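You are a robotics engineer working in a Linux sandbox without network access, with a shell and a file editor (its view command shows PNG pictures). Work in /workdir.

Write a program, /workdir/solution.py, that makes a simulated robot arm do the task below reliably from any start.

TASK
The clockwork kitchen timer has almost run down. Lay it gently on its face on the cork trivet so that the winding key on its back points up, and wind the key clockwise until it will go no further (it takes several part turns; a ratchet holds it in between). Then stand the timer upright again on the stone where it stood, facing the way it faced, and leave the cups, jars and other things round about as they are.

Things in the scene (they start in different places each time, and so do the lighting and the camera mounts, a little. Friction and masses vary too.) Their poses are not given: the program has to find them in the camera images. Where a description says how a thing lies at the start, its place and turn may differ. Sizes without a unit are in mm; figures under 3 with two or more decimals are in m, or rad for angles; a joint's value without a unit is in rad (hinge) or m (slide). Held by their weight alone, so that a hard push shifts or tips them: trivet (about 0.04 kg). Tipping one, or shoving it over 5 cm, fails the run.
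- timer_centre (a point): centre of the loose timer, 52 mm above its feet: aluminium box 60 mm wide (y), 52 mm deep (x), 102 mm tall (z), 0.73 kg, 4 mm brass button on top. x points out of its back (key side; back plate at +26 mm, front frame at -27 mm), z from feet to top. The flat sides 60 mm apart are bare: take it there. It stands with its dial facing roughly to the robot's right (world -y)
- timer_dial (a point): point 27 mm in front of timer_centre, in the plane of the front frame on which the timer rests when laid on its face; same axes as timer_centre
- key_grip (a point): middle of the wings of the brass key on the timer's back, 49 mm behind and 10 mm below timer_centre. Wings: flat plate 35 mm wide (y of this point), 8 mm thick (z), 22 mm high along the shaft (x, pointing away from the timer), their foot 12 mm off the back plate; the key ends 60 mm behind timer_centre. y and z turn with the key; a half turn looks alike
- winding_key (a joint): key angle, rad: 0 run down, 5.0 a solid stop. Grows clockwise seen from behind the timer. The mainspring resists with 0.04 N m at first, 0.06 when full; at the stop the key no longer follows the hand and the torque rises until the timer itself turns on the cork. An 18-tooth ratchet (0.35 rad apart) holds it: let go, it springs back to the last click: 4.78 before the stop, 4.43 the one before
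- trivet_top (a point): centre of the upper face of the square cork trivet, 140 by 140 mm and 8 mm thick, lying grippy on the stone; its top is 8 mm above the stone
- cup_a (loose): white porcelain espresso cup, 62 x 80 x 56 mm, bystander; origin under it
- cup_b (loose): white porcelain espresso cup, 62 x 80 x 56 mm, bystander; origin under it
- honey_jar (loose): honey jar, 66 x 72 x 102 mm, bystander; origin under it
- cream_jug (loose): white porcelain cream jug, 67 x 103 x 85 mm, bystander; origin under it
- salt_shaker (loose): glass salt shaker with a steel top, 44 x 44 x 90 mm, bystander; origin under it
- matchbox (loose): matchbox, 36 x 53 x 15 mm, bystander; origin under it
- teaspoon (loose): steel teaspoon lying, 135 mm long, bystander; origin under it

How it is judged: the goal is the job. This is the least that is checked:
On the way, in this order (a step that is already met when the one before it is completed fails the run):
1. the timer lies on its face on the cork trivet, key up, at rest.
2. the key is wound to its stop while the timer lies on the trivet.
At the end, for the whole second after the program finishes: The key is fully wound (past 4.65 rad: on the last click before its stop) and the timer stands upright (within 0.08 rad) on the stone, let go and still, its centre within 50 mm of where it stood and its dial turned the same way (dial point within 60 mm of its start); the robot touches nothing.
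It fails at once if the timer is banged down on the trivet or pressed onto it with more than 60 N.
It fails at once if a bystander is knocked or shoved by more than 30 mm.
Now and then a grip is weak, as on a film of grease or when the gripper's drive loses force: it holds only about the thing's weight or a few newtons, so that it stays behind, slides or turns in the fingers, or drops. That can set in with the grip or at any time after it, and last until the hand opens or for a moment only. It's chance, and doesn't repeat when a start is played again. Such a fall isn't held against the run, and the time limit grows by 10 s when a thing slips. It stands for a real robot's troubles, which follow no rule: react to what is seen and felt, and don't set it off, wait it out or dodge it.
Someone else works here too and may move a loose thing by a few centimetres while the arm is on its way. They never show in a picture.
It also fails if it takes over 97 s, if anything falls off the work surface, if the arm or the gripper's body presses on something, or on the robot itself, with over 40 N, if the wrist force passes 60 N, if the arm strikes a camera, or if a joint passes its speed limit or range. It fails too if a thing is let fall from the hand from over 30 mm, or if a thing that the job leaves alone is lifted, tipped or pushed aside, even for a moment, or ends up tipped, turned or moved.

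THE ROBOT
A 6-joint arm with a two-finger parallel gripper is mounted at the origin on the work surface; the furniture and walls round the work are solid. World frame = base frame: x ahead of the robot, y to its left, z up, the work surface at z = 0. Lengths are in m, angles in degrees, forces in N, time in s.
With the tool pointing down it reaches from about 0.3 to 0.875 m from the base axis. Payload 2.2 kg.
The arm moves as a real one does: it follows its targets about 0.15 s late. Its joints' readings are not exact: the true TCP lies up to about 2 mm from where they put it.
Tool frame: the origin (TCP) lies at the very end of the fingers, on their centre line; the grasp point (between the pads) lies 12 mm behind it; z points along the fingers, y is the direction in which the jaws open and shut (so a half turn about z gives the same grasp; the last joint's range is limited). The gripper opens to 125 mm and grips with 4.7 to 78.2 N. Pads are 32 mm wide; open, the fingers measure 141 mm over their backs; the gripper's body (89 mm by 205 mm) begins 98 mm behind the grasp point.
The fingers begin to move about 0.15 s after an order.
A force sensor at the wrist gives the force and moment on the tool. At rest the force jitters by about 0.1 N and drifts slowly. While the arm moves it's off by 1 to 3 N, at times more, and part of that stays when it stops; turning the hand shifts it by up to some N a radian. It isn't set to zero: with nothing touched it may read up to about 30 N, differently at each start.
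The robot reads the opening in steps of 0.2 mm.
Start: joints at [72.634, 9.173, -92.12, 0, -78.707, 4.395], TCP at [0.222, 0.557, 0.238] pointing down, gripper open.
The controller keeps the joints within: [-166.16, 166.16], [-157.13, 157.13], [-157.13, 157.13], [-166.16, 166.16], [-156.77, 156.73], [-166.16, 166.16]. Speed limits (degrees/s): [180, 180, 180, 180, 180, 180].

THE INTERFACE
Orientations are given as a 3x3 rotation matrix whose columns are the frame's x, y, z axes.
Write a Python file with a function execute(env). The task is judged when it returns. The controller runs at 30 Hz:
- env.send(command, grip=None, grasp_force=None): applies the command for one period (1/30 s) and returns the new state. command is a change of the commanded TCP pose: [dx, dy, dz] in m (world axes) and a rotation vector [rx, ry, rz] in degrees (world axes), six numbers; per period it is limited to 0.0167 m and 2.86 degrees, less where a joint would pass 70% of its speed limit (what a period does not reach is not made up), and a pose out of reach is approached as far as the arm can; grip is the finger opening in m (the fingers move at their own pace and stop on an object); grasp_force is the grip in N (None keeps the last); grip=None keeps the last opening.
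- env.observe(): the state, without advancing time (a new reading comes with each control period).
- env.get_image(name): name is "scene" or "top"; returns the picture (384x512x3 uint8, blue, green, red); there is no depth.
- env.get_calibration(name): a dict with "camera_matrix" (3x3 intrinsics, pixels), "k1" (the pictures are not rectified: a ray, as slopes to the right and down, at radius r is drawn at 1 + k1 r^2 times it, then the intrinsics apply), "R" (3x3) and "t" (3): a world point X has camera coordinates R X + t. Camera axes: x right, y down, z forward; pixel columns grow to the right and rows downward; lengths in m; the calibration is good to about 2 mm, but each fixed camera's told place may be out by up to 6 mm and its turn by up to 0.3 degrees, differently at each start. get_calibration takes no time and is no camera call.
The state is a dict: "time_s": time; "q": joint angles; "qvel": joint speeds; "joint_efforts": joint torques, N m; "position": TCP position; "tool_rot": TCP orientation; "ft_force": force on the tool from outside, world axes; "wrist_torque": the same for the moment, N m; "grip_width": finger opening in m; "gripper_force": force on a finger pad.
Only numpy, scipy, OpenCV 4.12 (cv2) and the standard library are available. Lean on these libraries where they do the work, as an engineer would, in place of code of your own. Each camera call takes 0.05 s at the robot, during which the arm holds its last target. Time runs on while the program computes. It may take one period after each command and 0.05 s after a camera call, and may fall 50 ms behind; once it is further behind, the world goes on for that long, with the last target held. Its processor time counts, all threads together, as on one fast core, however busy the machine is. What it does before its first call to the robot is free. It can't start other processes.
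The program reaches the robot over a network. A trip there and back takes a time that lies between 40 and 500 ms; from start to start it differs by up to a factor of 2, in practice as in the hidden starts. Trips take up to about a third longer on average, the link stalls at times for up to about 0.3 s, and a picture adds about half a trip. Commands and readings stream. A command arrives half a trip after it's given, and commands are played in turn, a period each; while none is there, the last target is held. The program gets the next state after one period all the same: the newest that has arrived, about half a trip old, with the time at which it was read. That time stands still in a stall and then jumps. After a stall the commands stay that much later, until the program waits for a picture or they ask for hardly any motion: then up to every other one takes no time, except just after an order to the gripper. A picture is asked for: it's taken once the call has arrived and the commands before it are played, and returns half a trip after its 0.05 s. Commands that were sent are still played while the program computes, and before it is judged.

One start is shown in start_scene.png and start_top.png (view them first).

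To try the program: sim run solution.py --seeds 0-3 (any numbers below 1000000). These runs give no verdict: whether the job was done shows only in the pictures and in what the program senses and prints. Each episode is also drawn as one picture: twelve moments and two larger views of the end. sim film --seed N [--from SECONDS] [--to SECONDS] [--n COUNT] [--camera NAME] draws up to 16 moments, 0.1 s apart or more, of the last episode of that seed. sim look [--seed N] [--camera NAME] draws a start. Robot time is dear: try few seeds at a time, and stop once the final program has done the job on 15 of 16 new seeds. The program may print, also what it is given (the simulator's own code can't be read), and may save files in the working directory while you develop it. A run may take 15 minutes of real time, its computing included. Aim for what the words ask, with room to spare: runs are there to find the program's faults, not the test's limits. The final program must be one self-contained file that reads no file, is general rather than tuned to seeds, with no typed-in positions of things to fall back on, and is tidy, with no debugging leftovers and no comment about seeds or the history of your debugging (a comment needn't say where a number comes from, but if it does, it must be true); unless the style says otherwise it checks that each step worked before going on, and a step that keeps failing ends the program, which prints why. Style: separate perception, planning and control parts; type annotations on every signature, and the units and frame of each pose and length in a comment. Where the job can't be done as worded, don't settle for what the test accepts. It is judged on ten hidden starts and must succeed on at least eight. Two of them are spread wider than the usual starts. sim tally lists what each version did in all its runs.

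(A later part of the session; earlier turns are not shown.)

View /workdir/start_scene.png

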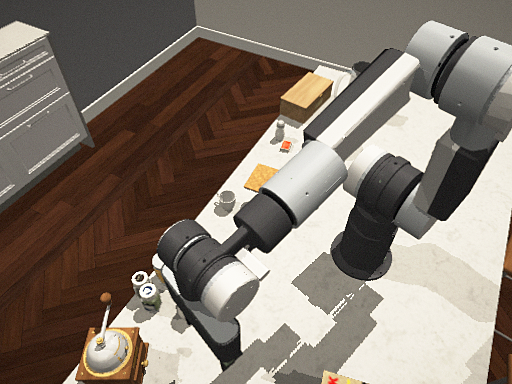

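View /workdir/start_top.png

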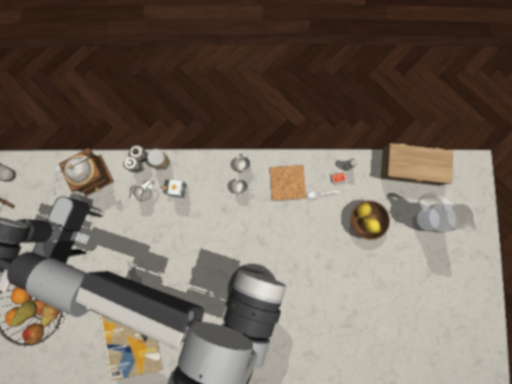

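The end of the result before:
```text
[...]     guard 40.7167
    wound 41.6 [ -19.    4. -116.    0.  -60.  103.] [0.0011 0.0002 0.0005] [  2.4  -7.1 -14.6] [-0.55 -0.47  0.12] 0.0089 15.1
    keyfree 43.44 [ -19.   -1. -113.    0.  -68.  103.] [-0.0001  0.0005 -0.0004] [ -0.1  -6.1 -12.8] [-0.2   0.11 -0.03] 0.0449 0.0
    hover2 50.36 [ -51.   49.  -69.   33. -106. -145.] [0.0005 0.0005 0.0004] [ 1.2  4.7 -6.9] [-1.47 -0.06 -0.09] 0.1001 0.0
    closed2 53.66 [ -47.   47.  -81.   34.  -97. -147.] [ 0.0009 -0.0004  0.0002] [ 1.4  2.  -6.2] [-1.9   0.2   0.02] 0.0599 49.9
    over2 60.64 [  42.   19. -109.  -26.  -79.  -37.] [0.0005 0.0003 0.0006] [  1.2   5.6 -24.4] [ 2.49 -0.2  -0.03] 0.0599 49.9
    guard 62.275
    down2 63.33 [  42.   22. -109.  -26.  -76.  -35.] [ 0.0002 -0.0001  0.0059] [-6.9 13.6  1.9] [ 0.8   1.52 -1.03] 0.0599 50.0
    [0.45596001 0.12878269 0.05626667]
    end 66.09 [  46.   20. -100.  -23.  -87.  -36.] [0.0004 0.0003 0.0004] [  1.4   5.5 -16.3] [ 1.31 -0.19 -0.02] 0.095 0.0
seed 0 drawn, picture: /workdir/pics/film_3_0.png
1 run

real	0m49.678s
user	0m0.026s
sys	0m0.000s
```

```bash
cd /workdir; cat > dev/show.py <<'E'
import cv2,numpy as np,pickle,sys
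cal,log,ims,marks=pickle.load(open(sys.argv[1],'rb'))
def proj(c,X):
    x=c['R']@X+c['t'];n=x[:2]/x[2];n=n*(1+c['k1']*n@n);return (c['camera_matrix']@np.r_[n,1])[:2]
out=[]
for name,a,b,s in ims[1:]:
    X=s['position'].copy()
    if name in('backed','clear','abovekey','keyfree','hover2'):X=np.array([.456,-.22,.05])
    if name in('hover','end'):X=np.array([.456,.13,.07])
    t=[]
    for im,n in((a,'scene'),(b,'top')):
        t.append(cv2.resize(cv2.getRectSubPix(im,(66,66),tuple(proj(cal[n],X).round()+.5)),None,fx=4,fy=4,interpolation=cv2.INTER_CUBIC))
    t=np.hstack(t);cv2.putText(t,name,(2,14),0,.5,(0,0,255));out.append(t)
while len(out)%3:out.append(out[0]*0)
cv2.imwrite('m.png',np.vstack([np.hstack(out[i:i+3]) for i in range(0,len(out),3)]))
import matplotlib;matplotlib.use('Agg');import matplotlib.pyplot as pl
t=[s['time_s'] for s in log];f,ax=pl.subplots(4,1,figsize=(18,12),sharex=True)
ax[0].plot(t,[s['ft_force'] for s in log]);ax[1].plot(t,[s['wrist_torque'][2] for s in log]);ax[1].set_ylim(-.2,.25);ax[2].plot(t,[s['grip_width'] for s in log]);ax[3].plot(t,[s['position']-s['P'] for s in log]);ax[3].set_ylim(-.008,.008)
for a in ax:a.grid()
pl.tight_layout();pl.savefig('z.png')
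E
python3 dev/show.py dev/p2_0.pkl
```

View /workdir/m.png

View /workdir/z.png

View /workdir/pics/film_3_0.png

```text
Traceback (most recent call last):
  File "/workdir/dev/show.py", line 16, in <module>
    import matplotlib;matplotlib.use('Agg');import matplotlib.pyplot as pl
    ^^^^^^^^^^^^^^^^^
ModuleNotFoundError: No module named 'matplotlib'
```

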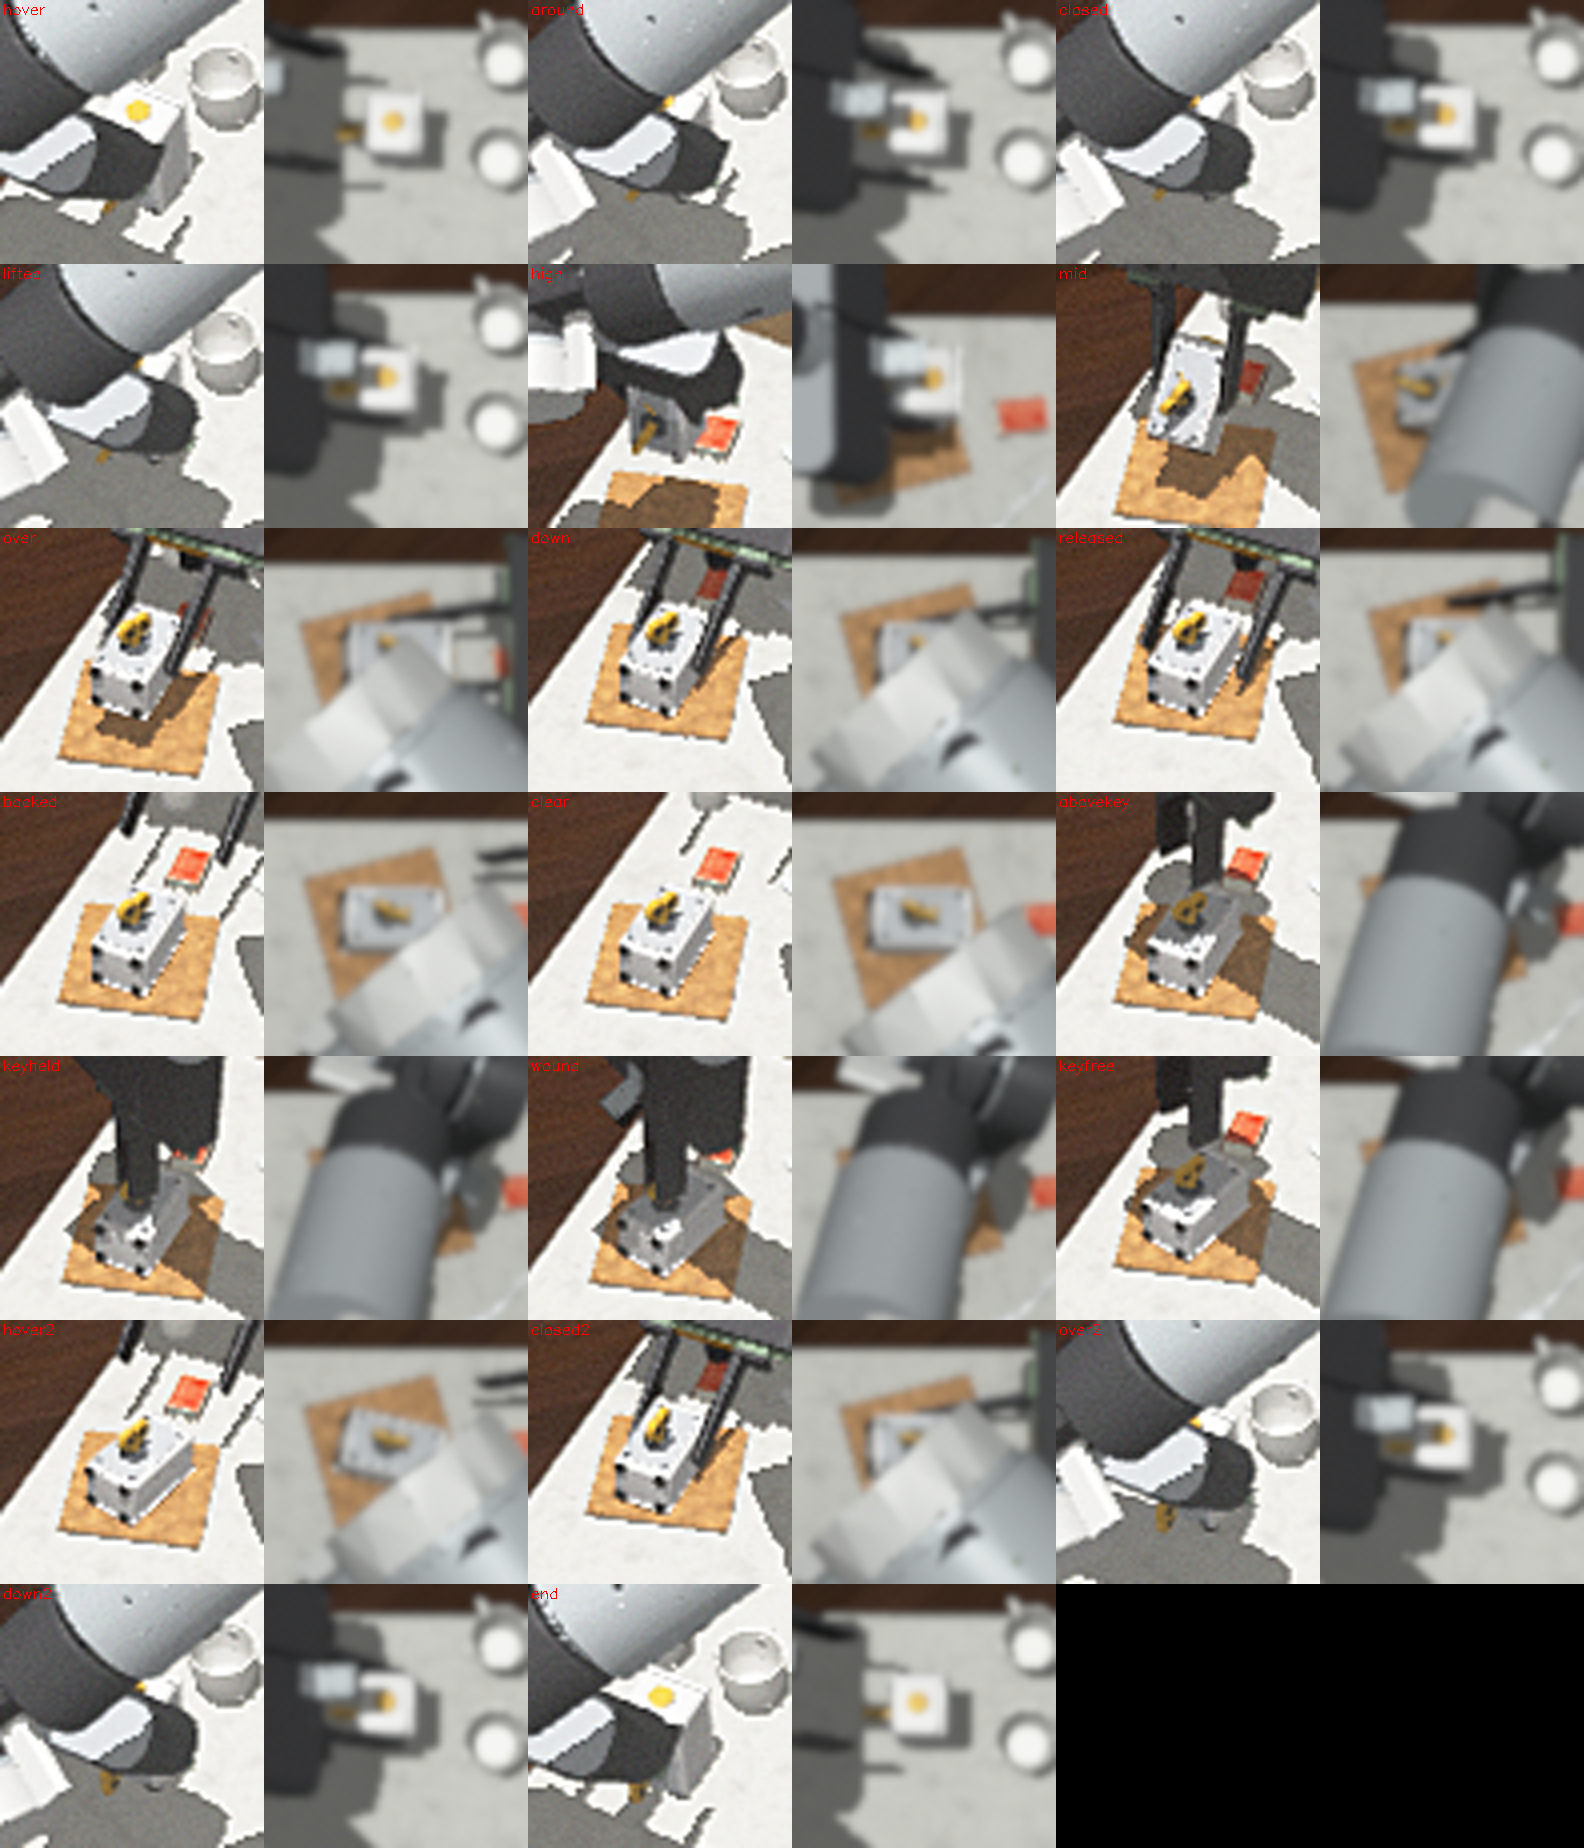

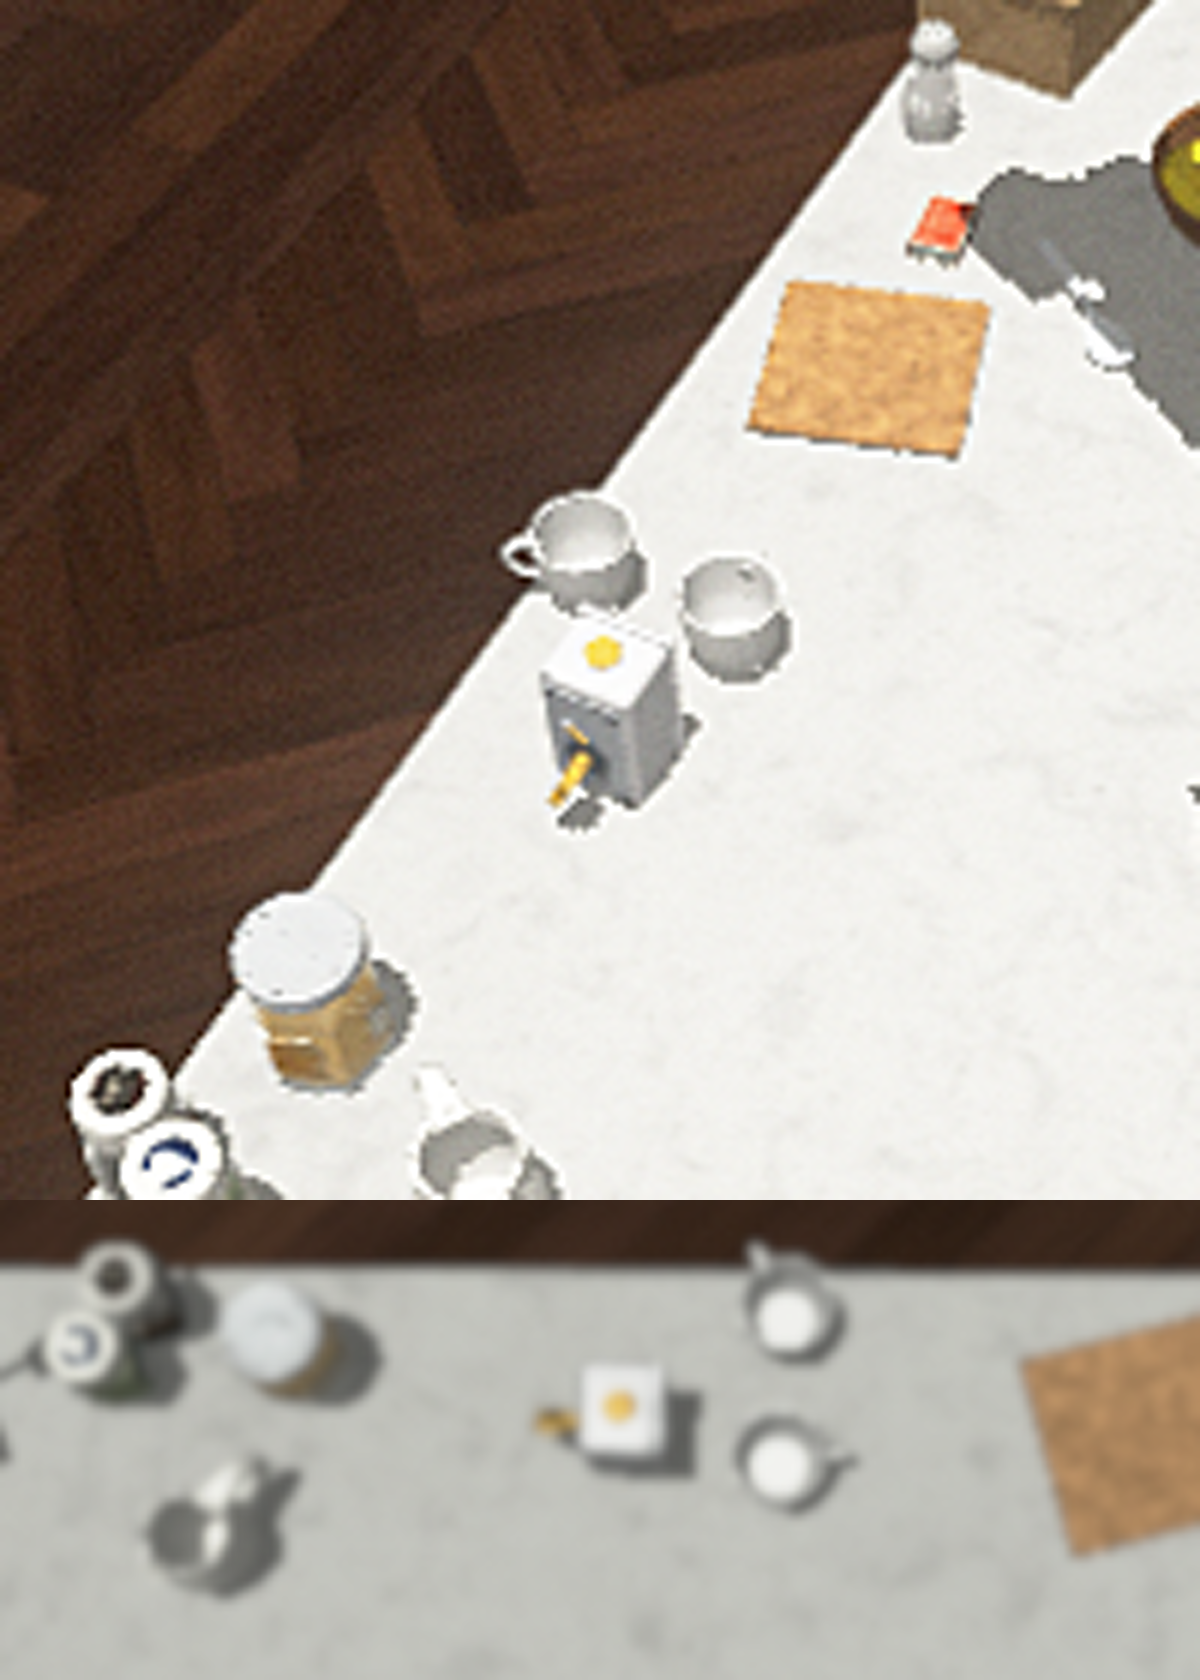

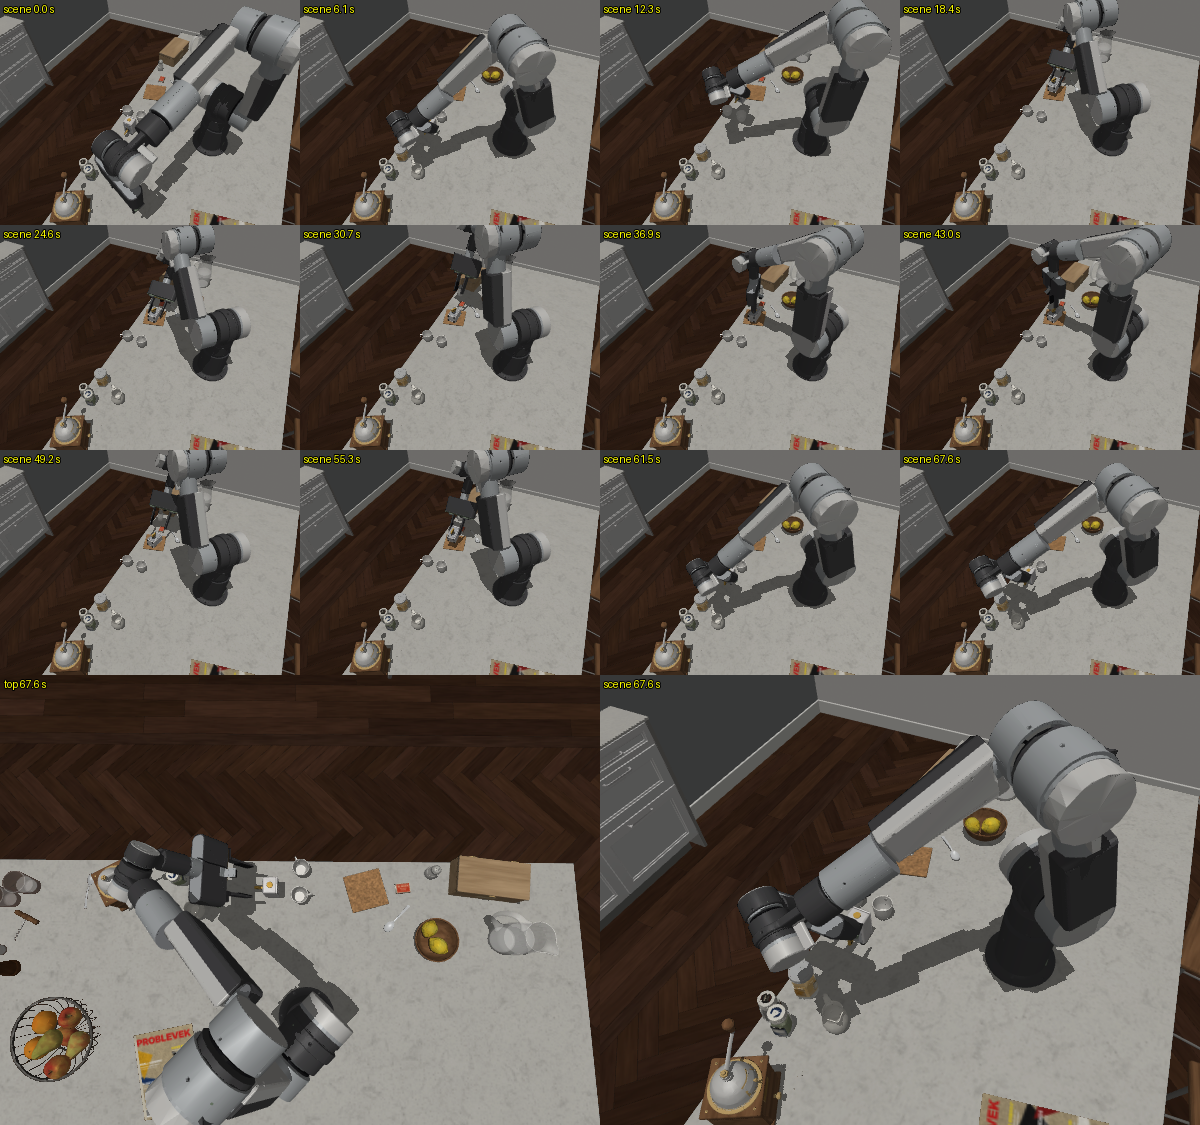

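```bash
cd /workdir; sim film --seed 0 --from 24 --to 38 --n 4 --camera scene; sim film --seed 0 --from 27 --to 27.1 --n 1 --camera top; cat > dev/plot.py <<'E'
import cv2,numpy as np
def plot(t,rows,path,W=1600,H=220):
    out=[];t=np.array(t)
    for name,Y,lim in rows:
        Y=np.array(Y,float).reshape(len(t),-1);lo,hi=lim or (Y.min(),Y.max()+1e-9);im=np.full((H,W,3),255,np.uint8)
        X=lambda a:50+(a-t[0])/(t[-1]-t[0])*(W-60)
        for v in np.linspace(lo,hi,5):
            y=int(H-10-(v-lo)/(hi-lo)*(H-20));cv2.line(im,(50,y),(W,y),(220,)*3);cv2.putText(im,f'{v:.3g}',(0,y+4),0,.4,(0,0,0))
        st=max(1,int((t[-1]-t[0])/20))
        for a in range(int(t[0])+1,int(t[-1])+1,st):cv2.line(im,(int(X(a)),0),(int(X(a)),H),(220,)*3);cv2.putText(im,str(a),(int(X(a)),H-2),0,.4,(0,0,0))
        for k in range(Y.shape[1]):cv2.polylines(im,[np.c_[X(t),H-10-(Y[:,k]-lo)/(hi-lo)*(H-20)].astype(np.int32)],False,[(0,0,220),(0,150,0),(220,0,0)][k%3],1,cv2.LINE_AA)
        cv2.putText(im,name,(60,22),0,.5,(0,0,0));out.append(im)
    cv2.imwrite(path,np.vstack(out))
E
python3 - <<'E'
import sys;sys.path.insert(0,'dev')
from plot import *;import pickle
cal,log,ims,marks=pickle.load(open('dev/p2_0.pkl','rb'))
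g=lambda k:np.array([s[k] for s in log])
plot(g('time_s'),[('F',g('ft_force'),None),('Tz',g('wrist_torque')[:,2],(-.15,.25)),('w',g('grip_width'),None),('gf',g('gripper_force'),None),('err',g('position')-g('P'),(-.008,.008))],'z.png')
np.set_printoptions(precision=4,suppress=True,linewidth=200)
for s in log:
    if 22.3<s['time_s']<23.6 or 61.9<s['time_s']<62.8: print(round(s['time_s'],2),s['P'][2].round(4),s['position'][2].round(4),s['ft_force'].round(1))
for s in log[::2]:
    if 39.6<s['time_s']<42.5 or 33.7<s['time_s']<35 : print(round(s['time_s'],2),s['q'][5].round(1),s['wrist_torque'].round(3),s['ft_force'].round(1),round(s['grip_width'],4))
E
ls -t pics | head -3
```

View /workdir/z.png

```text
picture: /workdir/pics/part_0_0.png
picture: /workdir/pics/part_1_0.png
22.36 0.0327 0.0343 [  1.1   5.1 -14.7]
22.38 0.0325 0.0343 [  1.1   4.8 -14.8]
22.43 0.0324 0.0342 [  1.3   5.  -14.6]
22.45 0.0322 0.0342 [  1.2   4.9 -14.6]
22.49 0.0321 0.0342 [  1.1   4.9 -14.6]
22.52 0.0319 0.0342 [  1.2   4.9 -14.6]
22.55 0.0318 0.0341 [  1.1   4.7 -14.8]
22.58 0.0316 0.034 [  1.2   4.8 -14.6]
22.62 0.0315 0.0338 [  1.1   4.5 -14.6]
22.66 0.0313 0.0337 [  1.    4.8 -14.6]
22.69 0.0312 0.0335 [  1.1   4.7 -14.5]
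22.73 0.031 0.0333 [  1.    4.6 -14.7]
22.75 0.0309 0.0332 [  1.2   4.9 -14.7]
22.79 0.0307 0.033 [  1.2   4.8 -14.9]
22.82 0.0306 0.0329 [  1.5   5.  -14.9]
22.86 0.0304 0.0329 [  1.5   4.7 -13.8]
22.89 0.0303 0.0329 [  1.3   4.9 -13.4]
22.91 0.0301 0.0329 [  1.    4.7 -13. ]
22.93 0.03 0.0329 [  1.2   4.5 -12.6]
22.99 0.0298 0.0329 [  1.1   4.4 -11.8]
23.02 0.0297 0.0329 [  1.1   4.1 -10.8]
23.05 0.0297 0.0329 [  0.9   3.9 -10.1]
23.07 0.0297 0.0329 [ 1.1  3.7 -9.7]
23.12 0.0297 0.0329 [ 1.1  3.6 -8.7]
23.16 0.0297 0.0328 [ 0.8  3.5 -7.5]
23.19 0.0297 0.0328 [ 0.9  3.2 -6.6]
23.22 0.0297 0.0328 [ 0.8  3.2 -6. ]
23.26 0.0297 0.0328 [ 0.8  2.8 -4.7]
23.28 0.0297 0.0328 [ 0.7  2.6 -3.8]
23.32 0.0297 0.0328 [ 0.7  2.6 -2.7]
23.34 0.0297 0.0328 [ 0.8  2.4 -2. ]
23.39 0.0297 0.0328 [ 0.5  2.1 -0.3]
23.42 0.0297 0.0328 [0.5 2.3 0.1]
23.44 0.0297 0.0328 [0.7 1.9 0.9]
23.48 0.0297 0.0328 [0.9 1.7 1.1]
23.51 0.0297 0.0328 [0.8 1.8 1.1]
23.54 0.0297 0.0328 [0.8 1.8 1.4]
23.58 0.0297 0.0327 [0.9 1.8 1.1]
61.94 0.0538 0.0583 [-4.9 11.2 -5.6]
61.98 0.0536 0.0583 [-4.8 11.2 -5.6]
61.99 0.0535 0.0583 [-4.7 11.3 -5.7]
62.04 0.0534 0.0583 [-4.9 11.3 -5.5]
62.08 0.0532 0.0583 [-4.9 11.2 -5.3]
62.1 0.0531 0.0583 [-5.1 11.4 -4.8]
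62.14 0.053 0.0583 [-5.2 11.9 -4.3]
62.17 0.0528 0.0583 [-5.7 12.1 -3.4]
62.21 0.0527 0.0583 [-5.7 12.4 -2.8]
62.24 0.0526 0.0583 [-6.  12.6 -2.3]
62.27 0.0524 0.0583 [-6.1 12.9 -1.4]
62.27 0.0524 0.0583 [-6.1 12.9 -1.4]
62.27 0.0524 0.0583 [-6.1 12.9 -1.4]
62.27 0.0524 0.0583 [-6.1 12.9 -1.4]
62.41 0.0524 0.0583 [-6.8 13.2  0.6]
62.44 0.0524 0.0583 [-6.7 13.5  1.2]
62.48 0.0524 0.0583 [-6.8 13.4  1.2]
62.49 0.0524 0.0583 [-6.8 13.5  1.4]
62.52 0.0524 0.0583 [-6.9 13.5  1.5]
62.58 0.0524 0.0583 [-7.  13.6  1.9]
62.6 0.0524 0.0583 [-7.1 13.8  1.7]
62.63 0.0524 0.0583 [-7.1 13.6  1.9]
62.67 0.0524 0.0583 [-7.2 13.6  2. ]
62.69 0.0524 0.0583 [-7.  13.6  2.1]
62.74 0.0524 0.0583 [-7.  13.6  2. ]
62.77 0.0524 0.0583 [-7.2 13.7  2.1]
33.73 -79.3 [ 0.109 -0.232 -0.086] [  4.8   7.1 -12.6] 0.0449
33.8 -79.3 [ 0.112 -0.238 -0.077] [  5.2   6.9 -12.3] 0.0449
33.87 -79.3 [ 0.107 -0.239 -0.084] [  4.8   7.  -12.3] 0.0449
33.93 -79.3 [ 0.106 -0.233 -0.077] [  4.7   6.9 -12.4] 0.0449
33.99 -79.3 [ 0.116 -0.235 -0.062] [  4.9   6.8 -12.4] 0.0449
34.07 -79.3 [ 0.106 -0.242 -0.095] [  4.7   6.9 -12.6] 0.0449
34.13 -79.3 [ 0.119 -0.231 -0.093] [  4.7   6.9 -12.4] 0.0447
34.2 -79.3 [ 0.115 -0.234 -0.069] [  4.9   7.  -12.4] 0.0339
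34.27 -79.3 [ 0.11  -0.233 -0.073] [  5.    7.  -12.3] 0.0173
34.33 -79.4 [-0.015 -0.776 -0.043] [  6.1   6.8 -12.4] 0.0087
34.39 -79.4 [-0.291 -0.65  -0.035] [  6.2   5.5 -14.2] 0.0087
34.39 -79.4 [-0.291 -0.65  -0.035] [  6.2   5.5 -14.2] 0.0087
34.39 -79.4 [-0.291 -0.65  -0.035] [  6.2   5.5 -14.2] 0.0087
34.6 -79.4 [-0.222 -0.615 -0.056] [  6.4   5.8 -14.1] 0.0087
34.65 -79.4 [-0.176 -0.6   -0.045] [  6.4   5.8 -14. ] 0.0087
34.73 -79.4 [-0.168 -0.609 -0.041] [  6.5   5.9 -14.2] 0.0087
34.8 -79.4 [-0.187 -0.609 -0.043] [  6.3   6.  -14.2] 0.0087
34.87 -79.4 [-0.191 -0.609 -0.047] [  6.4   5.9 -14.1] 0.0087
39.65 56.0 [-1.043 -0.355  0.007] [  7.   -8.3 -14.6] 0.0087
39.72 58.2 [-1.028 -0.35  -0.001] [  7.1  -9.2 -14.6] 0.0087
39.78 60.4 [-1.027 -0.332  0.003] [  5.6  -9.6 -14.8] 0.0087
39.84 62.4 [-1.039 -0.319  0.01 ] [  5.7  -9.1 -14.6] 0.0087
39.92 64.9 [-1.038 -0.308  0.012] [  6.1  -9.2 -14.3] 0.0087
39.98 66.8 [-1.043 -0.295  0.011] [  5.1  -9.1 -15. ] 0.0087
40.05 69.3 [-1.037 -0.276  0.012] [  4.5  -8.4 -14.6] 0.0087
40.11 71.3 [-1.048 -0.261  0.009] [  4.4  -9.7 -14.4] 0.0087
40.18 73.8 [-1.054 -0.254  0.019] [  4.8  -9.3 -14.5] 0.0087
40.23 75.4 [-1.037 -0.237  0.009] [  3.7  -9.3 -14.5] 0.0087
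40.32 78.2 [-1.023 -0.223  0.011] [  3.8  -8.9 -14.6] 0.0087
40.38 80.4 [-1.023 -0.205  0.021] [  3.1  -9.3 -14.3] 0.0087
40.45 82.7 [-1.023 -0.203  0.018] [  3.7  -9.4 -14.7] 0.0087
40.49 84.1 [-1.026 -0.211  0.011] [  4.1  -9.7 -14.4] 0.0087
40.58 86.8 [-1.014 -0.174  0.024] [  3.   -9.3 -14.3] 0.0087
40.62 88.5 [-1.013 -0.171  0.019] [  2.6  -9.4 -14.7] 0.0087
40.72 91.5 [-0.567 -0.146  0.17 ] [  2.4  -8.5 -13.2] 0.0089
40.78 93.7 [-0.363 -0.132  0.201] [  1.8  -7.2 -13.3] 0.0089
40.85 95.9 [-0.369 -0.13   0.187] [  1.3  -6.9 -12.8] 0.0089
40.89 97.3 [-0.317 -0.139  0.19 ] [  1.4  -6.5 -12.9] 0.0089
40.98 100.0 [-0.329 -0.136  0.196] [  1.4  -7.3 -13.2] 0.0089
41.04 101.4 [-0.315 -0.114  0.192] [  0.8  -6.4 -12.7] 0.0089
41.11 102.1 [-0.319 -0.118  0.197] [  0.8  -6.5 -12.9] 0.0089
41.18 102.5 [-0.321 -0.129  0.205] [  1.   -6.5 -13. ] 0.0089
41.63 102.9 [-0.553 -0.48   0.131] [  2.3  -7.1 -14.7] 0.0089
41.7 102.9 [-0.58  -0.514  0.131] [  2.6  -7.3 -14.6] 0.0089
41.77 102.9 [-0.593 -0.547  0.123] [  2.4  -7.2 -14.4] 0.0089
41.83 102.9 [-0.597 -0.603  0.128] [  2.7  -7.4 -14. ] 0.0089
41.9 103.0 [-0.178 -0.223 -0.044] [  3.   -6.5 -11.9] 0.0164
41.97 103.0 [-0.271  0.205 -0.035] [ -1.1  -7.4 -12.8] 0.0321
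42.03 103.0 [-0.133  0.123 -0.043] [ -0.2  -5.8 -12.7] 0.0418
42.1 103.0 [-0.242  0.044 -0.035] [  0.4  -6.6 -12.3] 0.0441
42.16 103.0 [-0.176  0.117 -0.031] [ -0.1  -6.1 -12.7] 0.0447
42.23 103.0 [-0.212  0.091 -0.048] [  0.3  -6.3 -12.1] 0.0449
42.29 103.0 [-0.196  0.082 -0.022] [  0.4  -6.2 -12.1] 0.0449
42.35 103.0 [-0.198  0.105 -0.038] [  0.   -6.4 -12.8] 0.0449
42.43 103.0 [-0.195  0.071 -0.046] [  0.2  -6.3 -12.4] 0.0449
part_1_0.png
part_0_0.png
film_3_0.png
```

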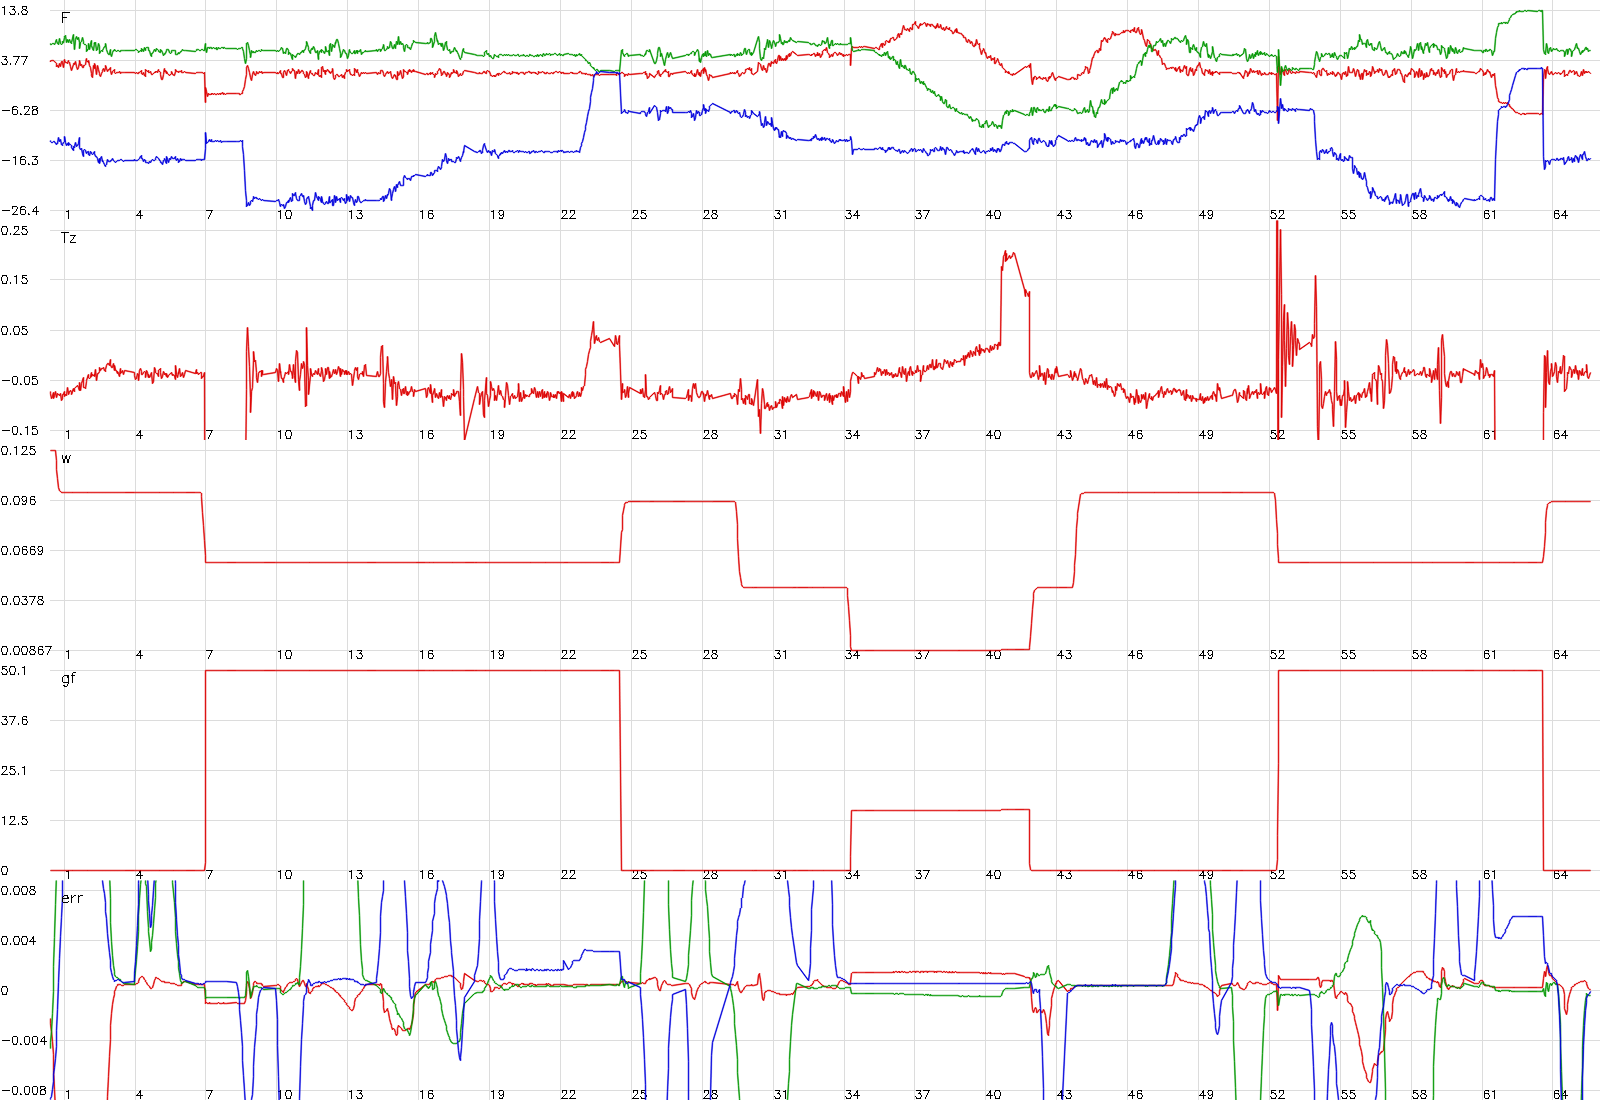

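View /workdir/pics/part_0_0.png

```bash
cd /workdir; python3 - <<'E'
import cv2,numpy as np,pickle
cal,log,ims,marks=pickle.load(open('dev/p2_0.pkl','rb'))
d={n:(a,b) for n,a,b,s in ims}
c1,l1,i1=pickle.load(open('dev/p1_0.pkl','rb'))
z=lambda im,x,y:cv2.resize(im[y:y+130,x:x+130],None,fx=4,fy=4,interpolation=cv2.INTER_CUBIC)
cv2.imwrite('m.png',np.vstack([np.hstack([z(d['down'][0],210,55),z(d['wound'][0],195,50),z(d['backed'][1],280,110)]),np.hstack([z(i1[3][1],270,80),z(i1[5][1],70,80),z(d['hover'][1],110,110)])]))
E
```

View /workdir/m.png

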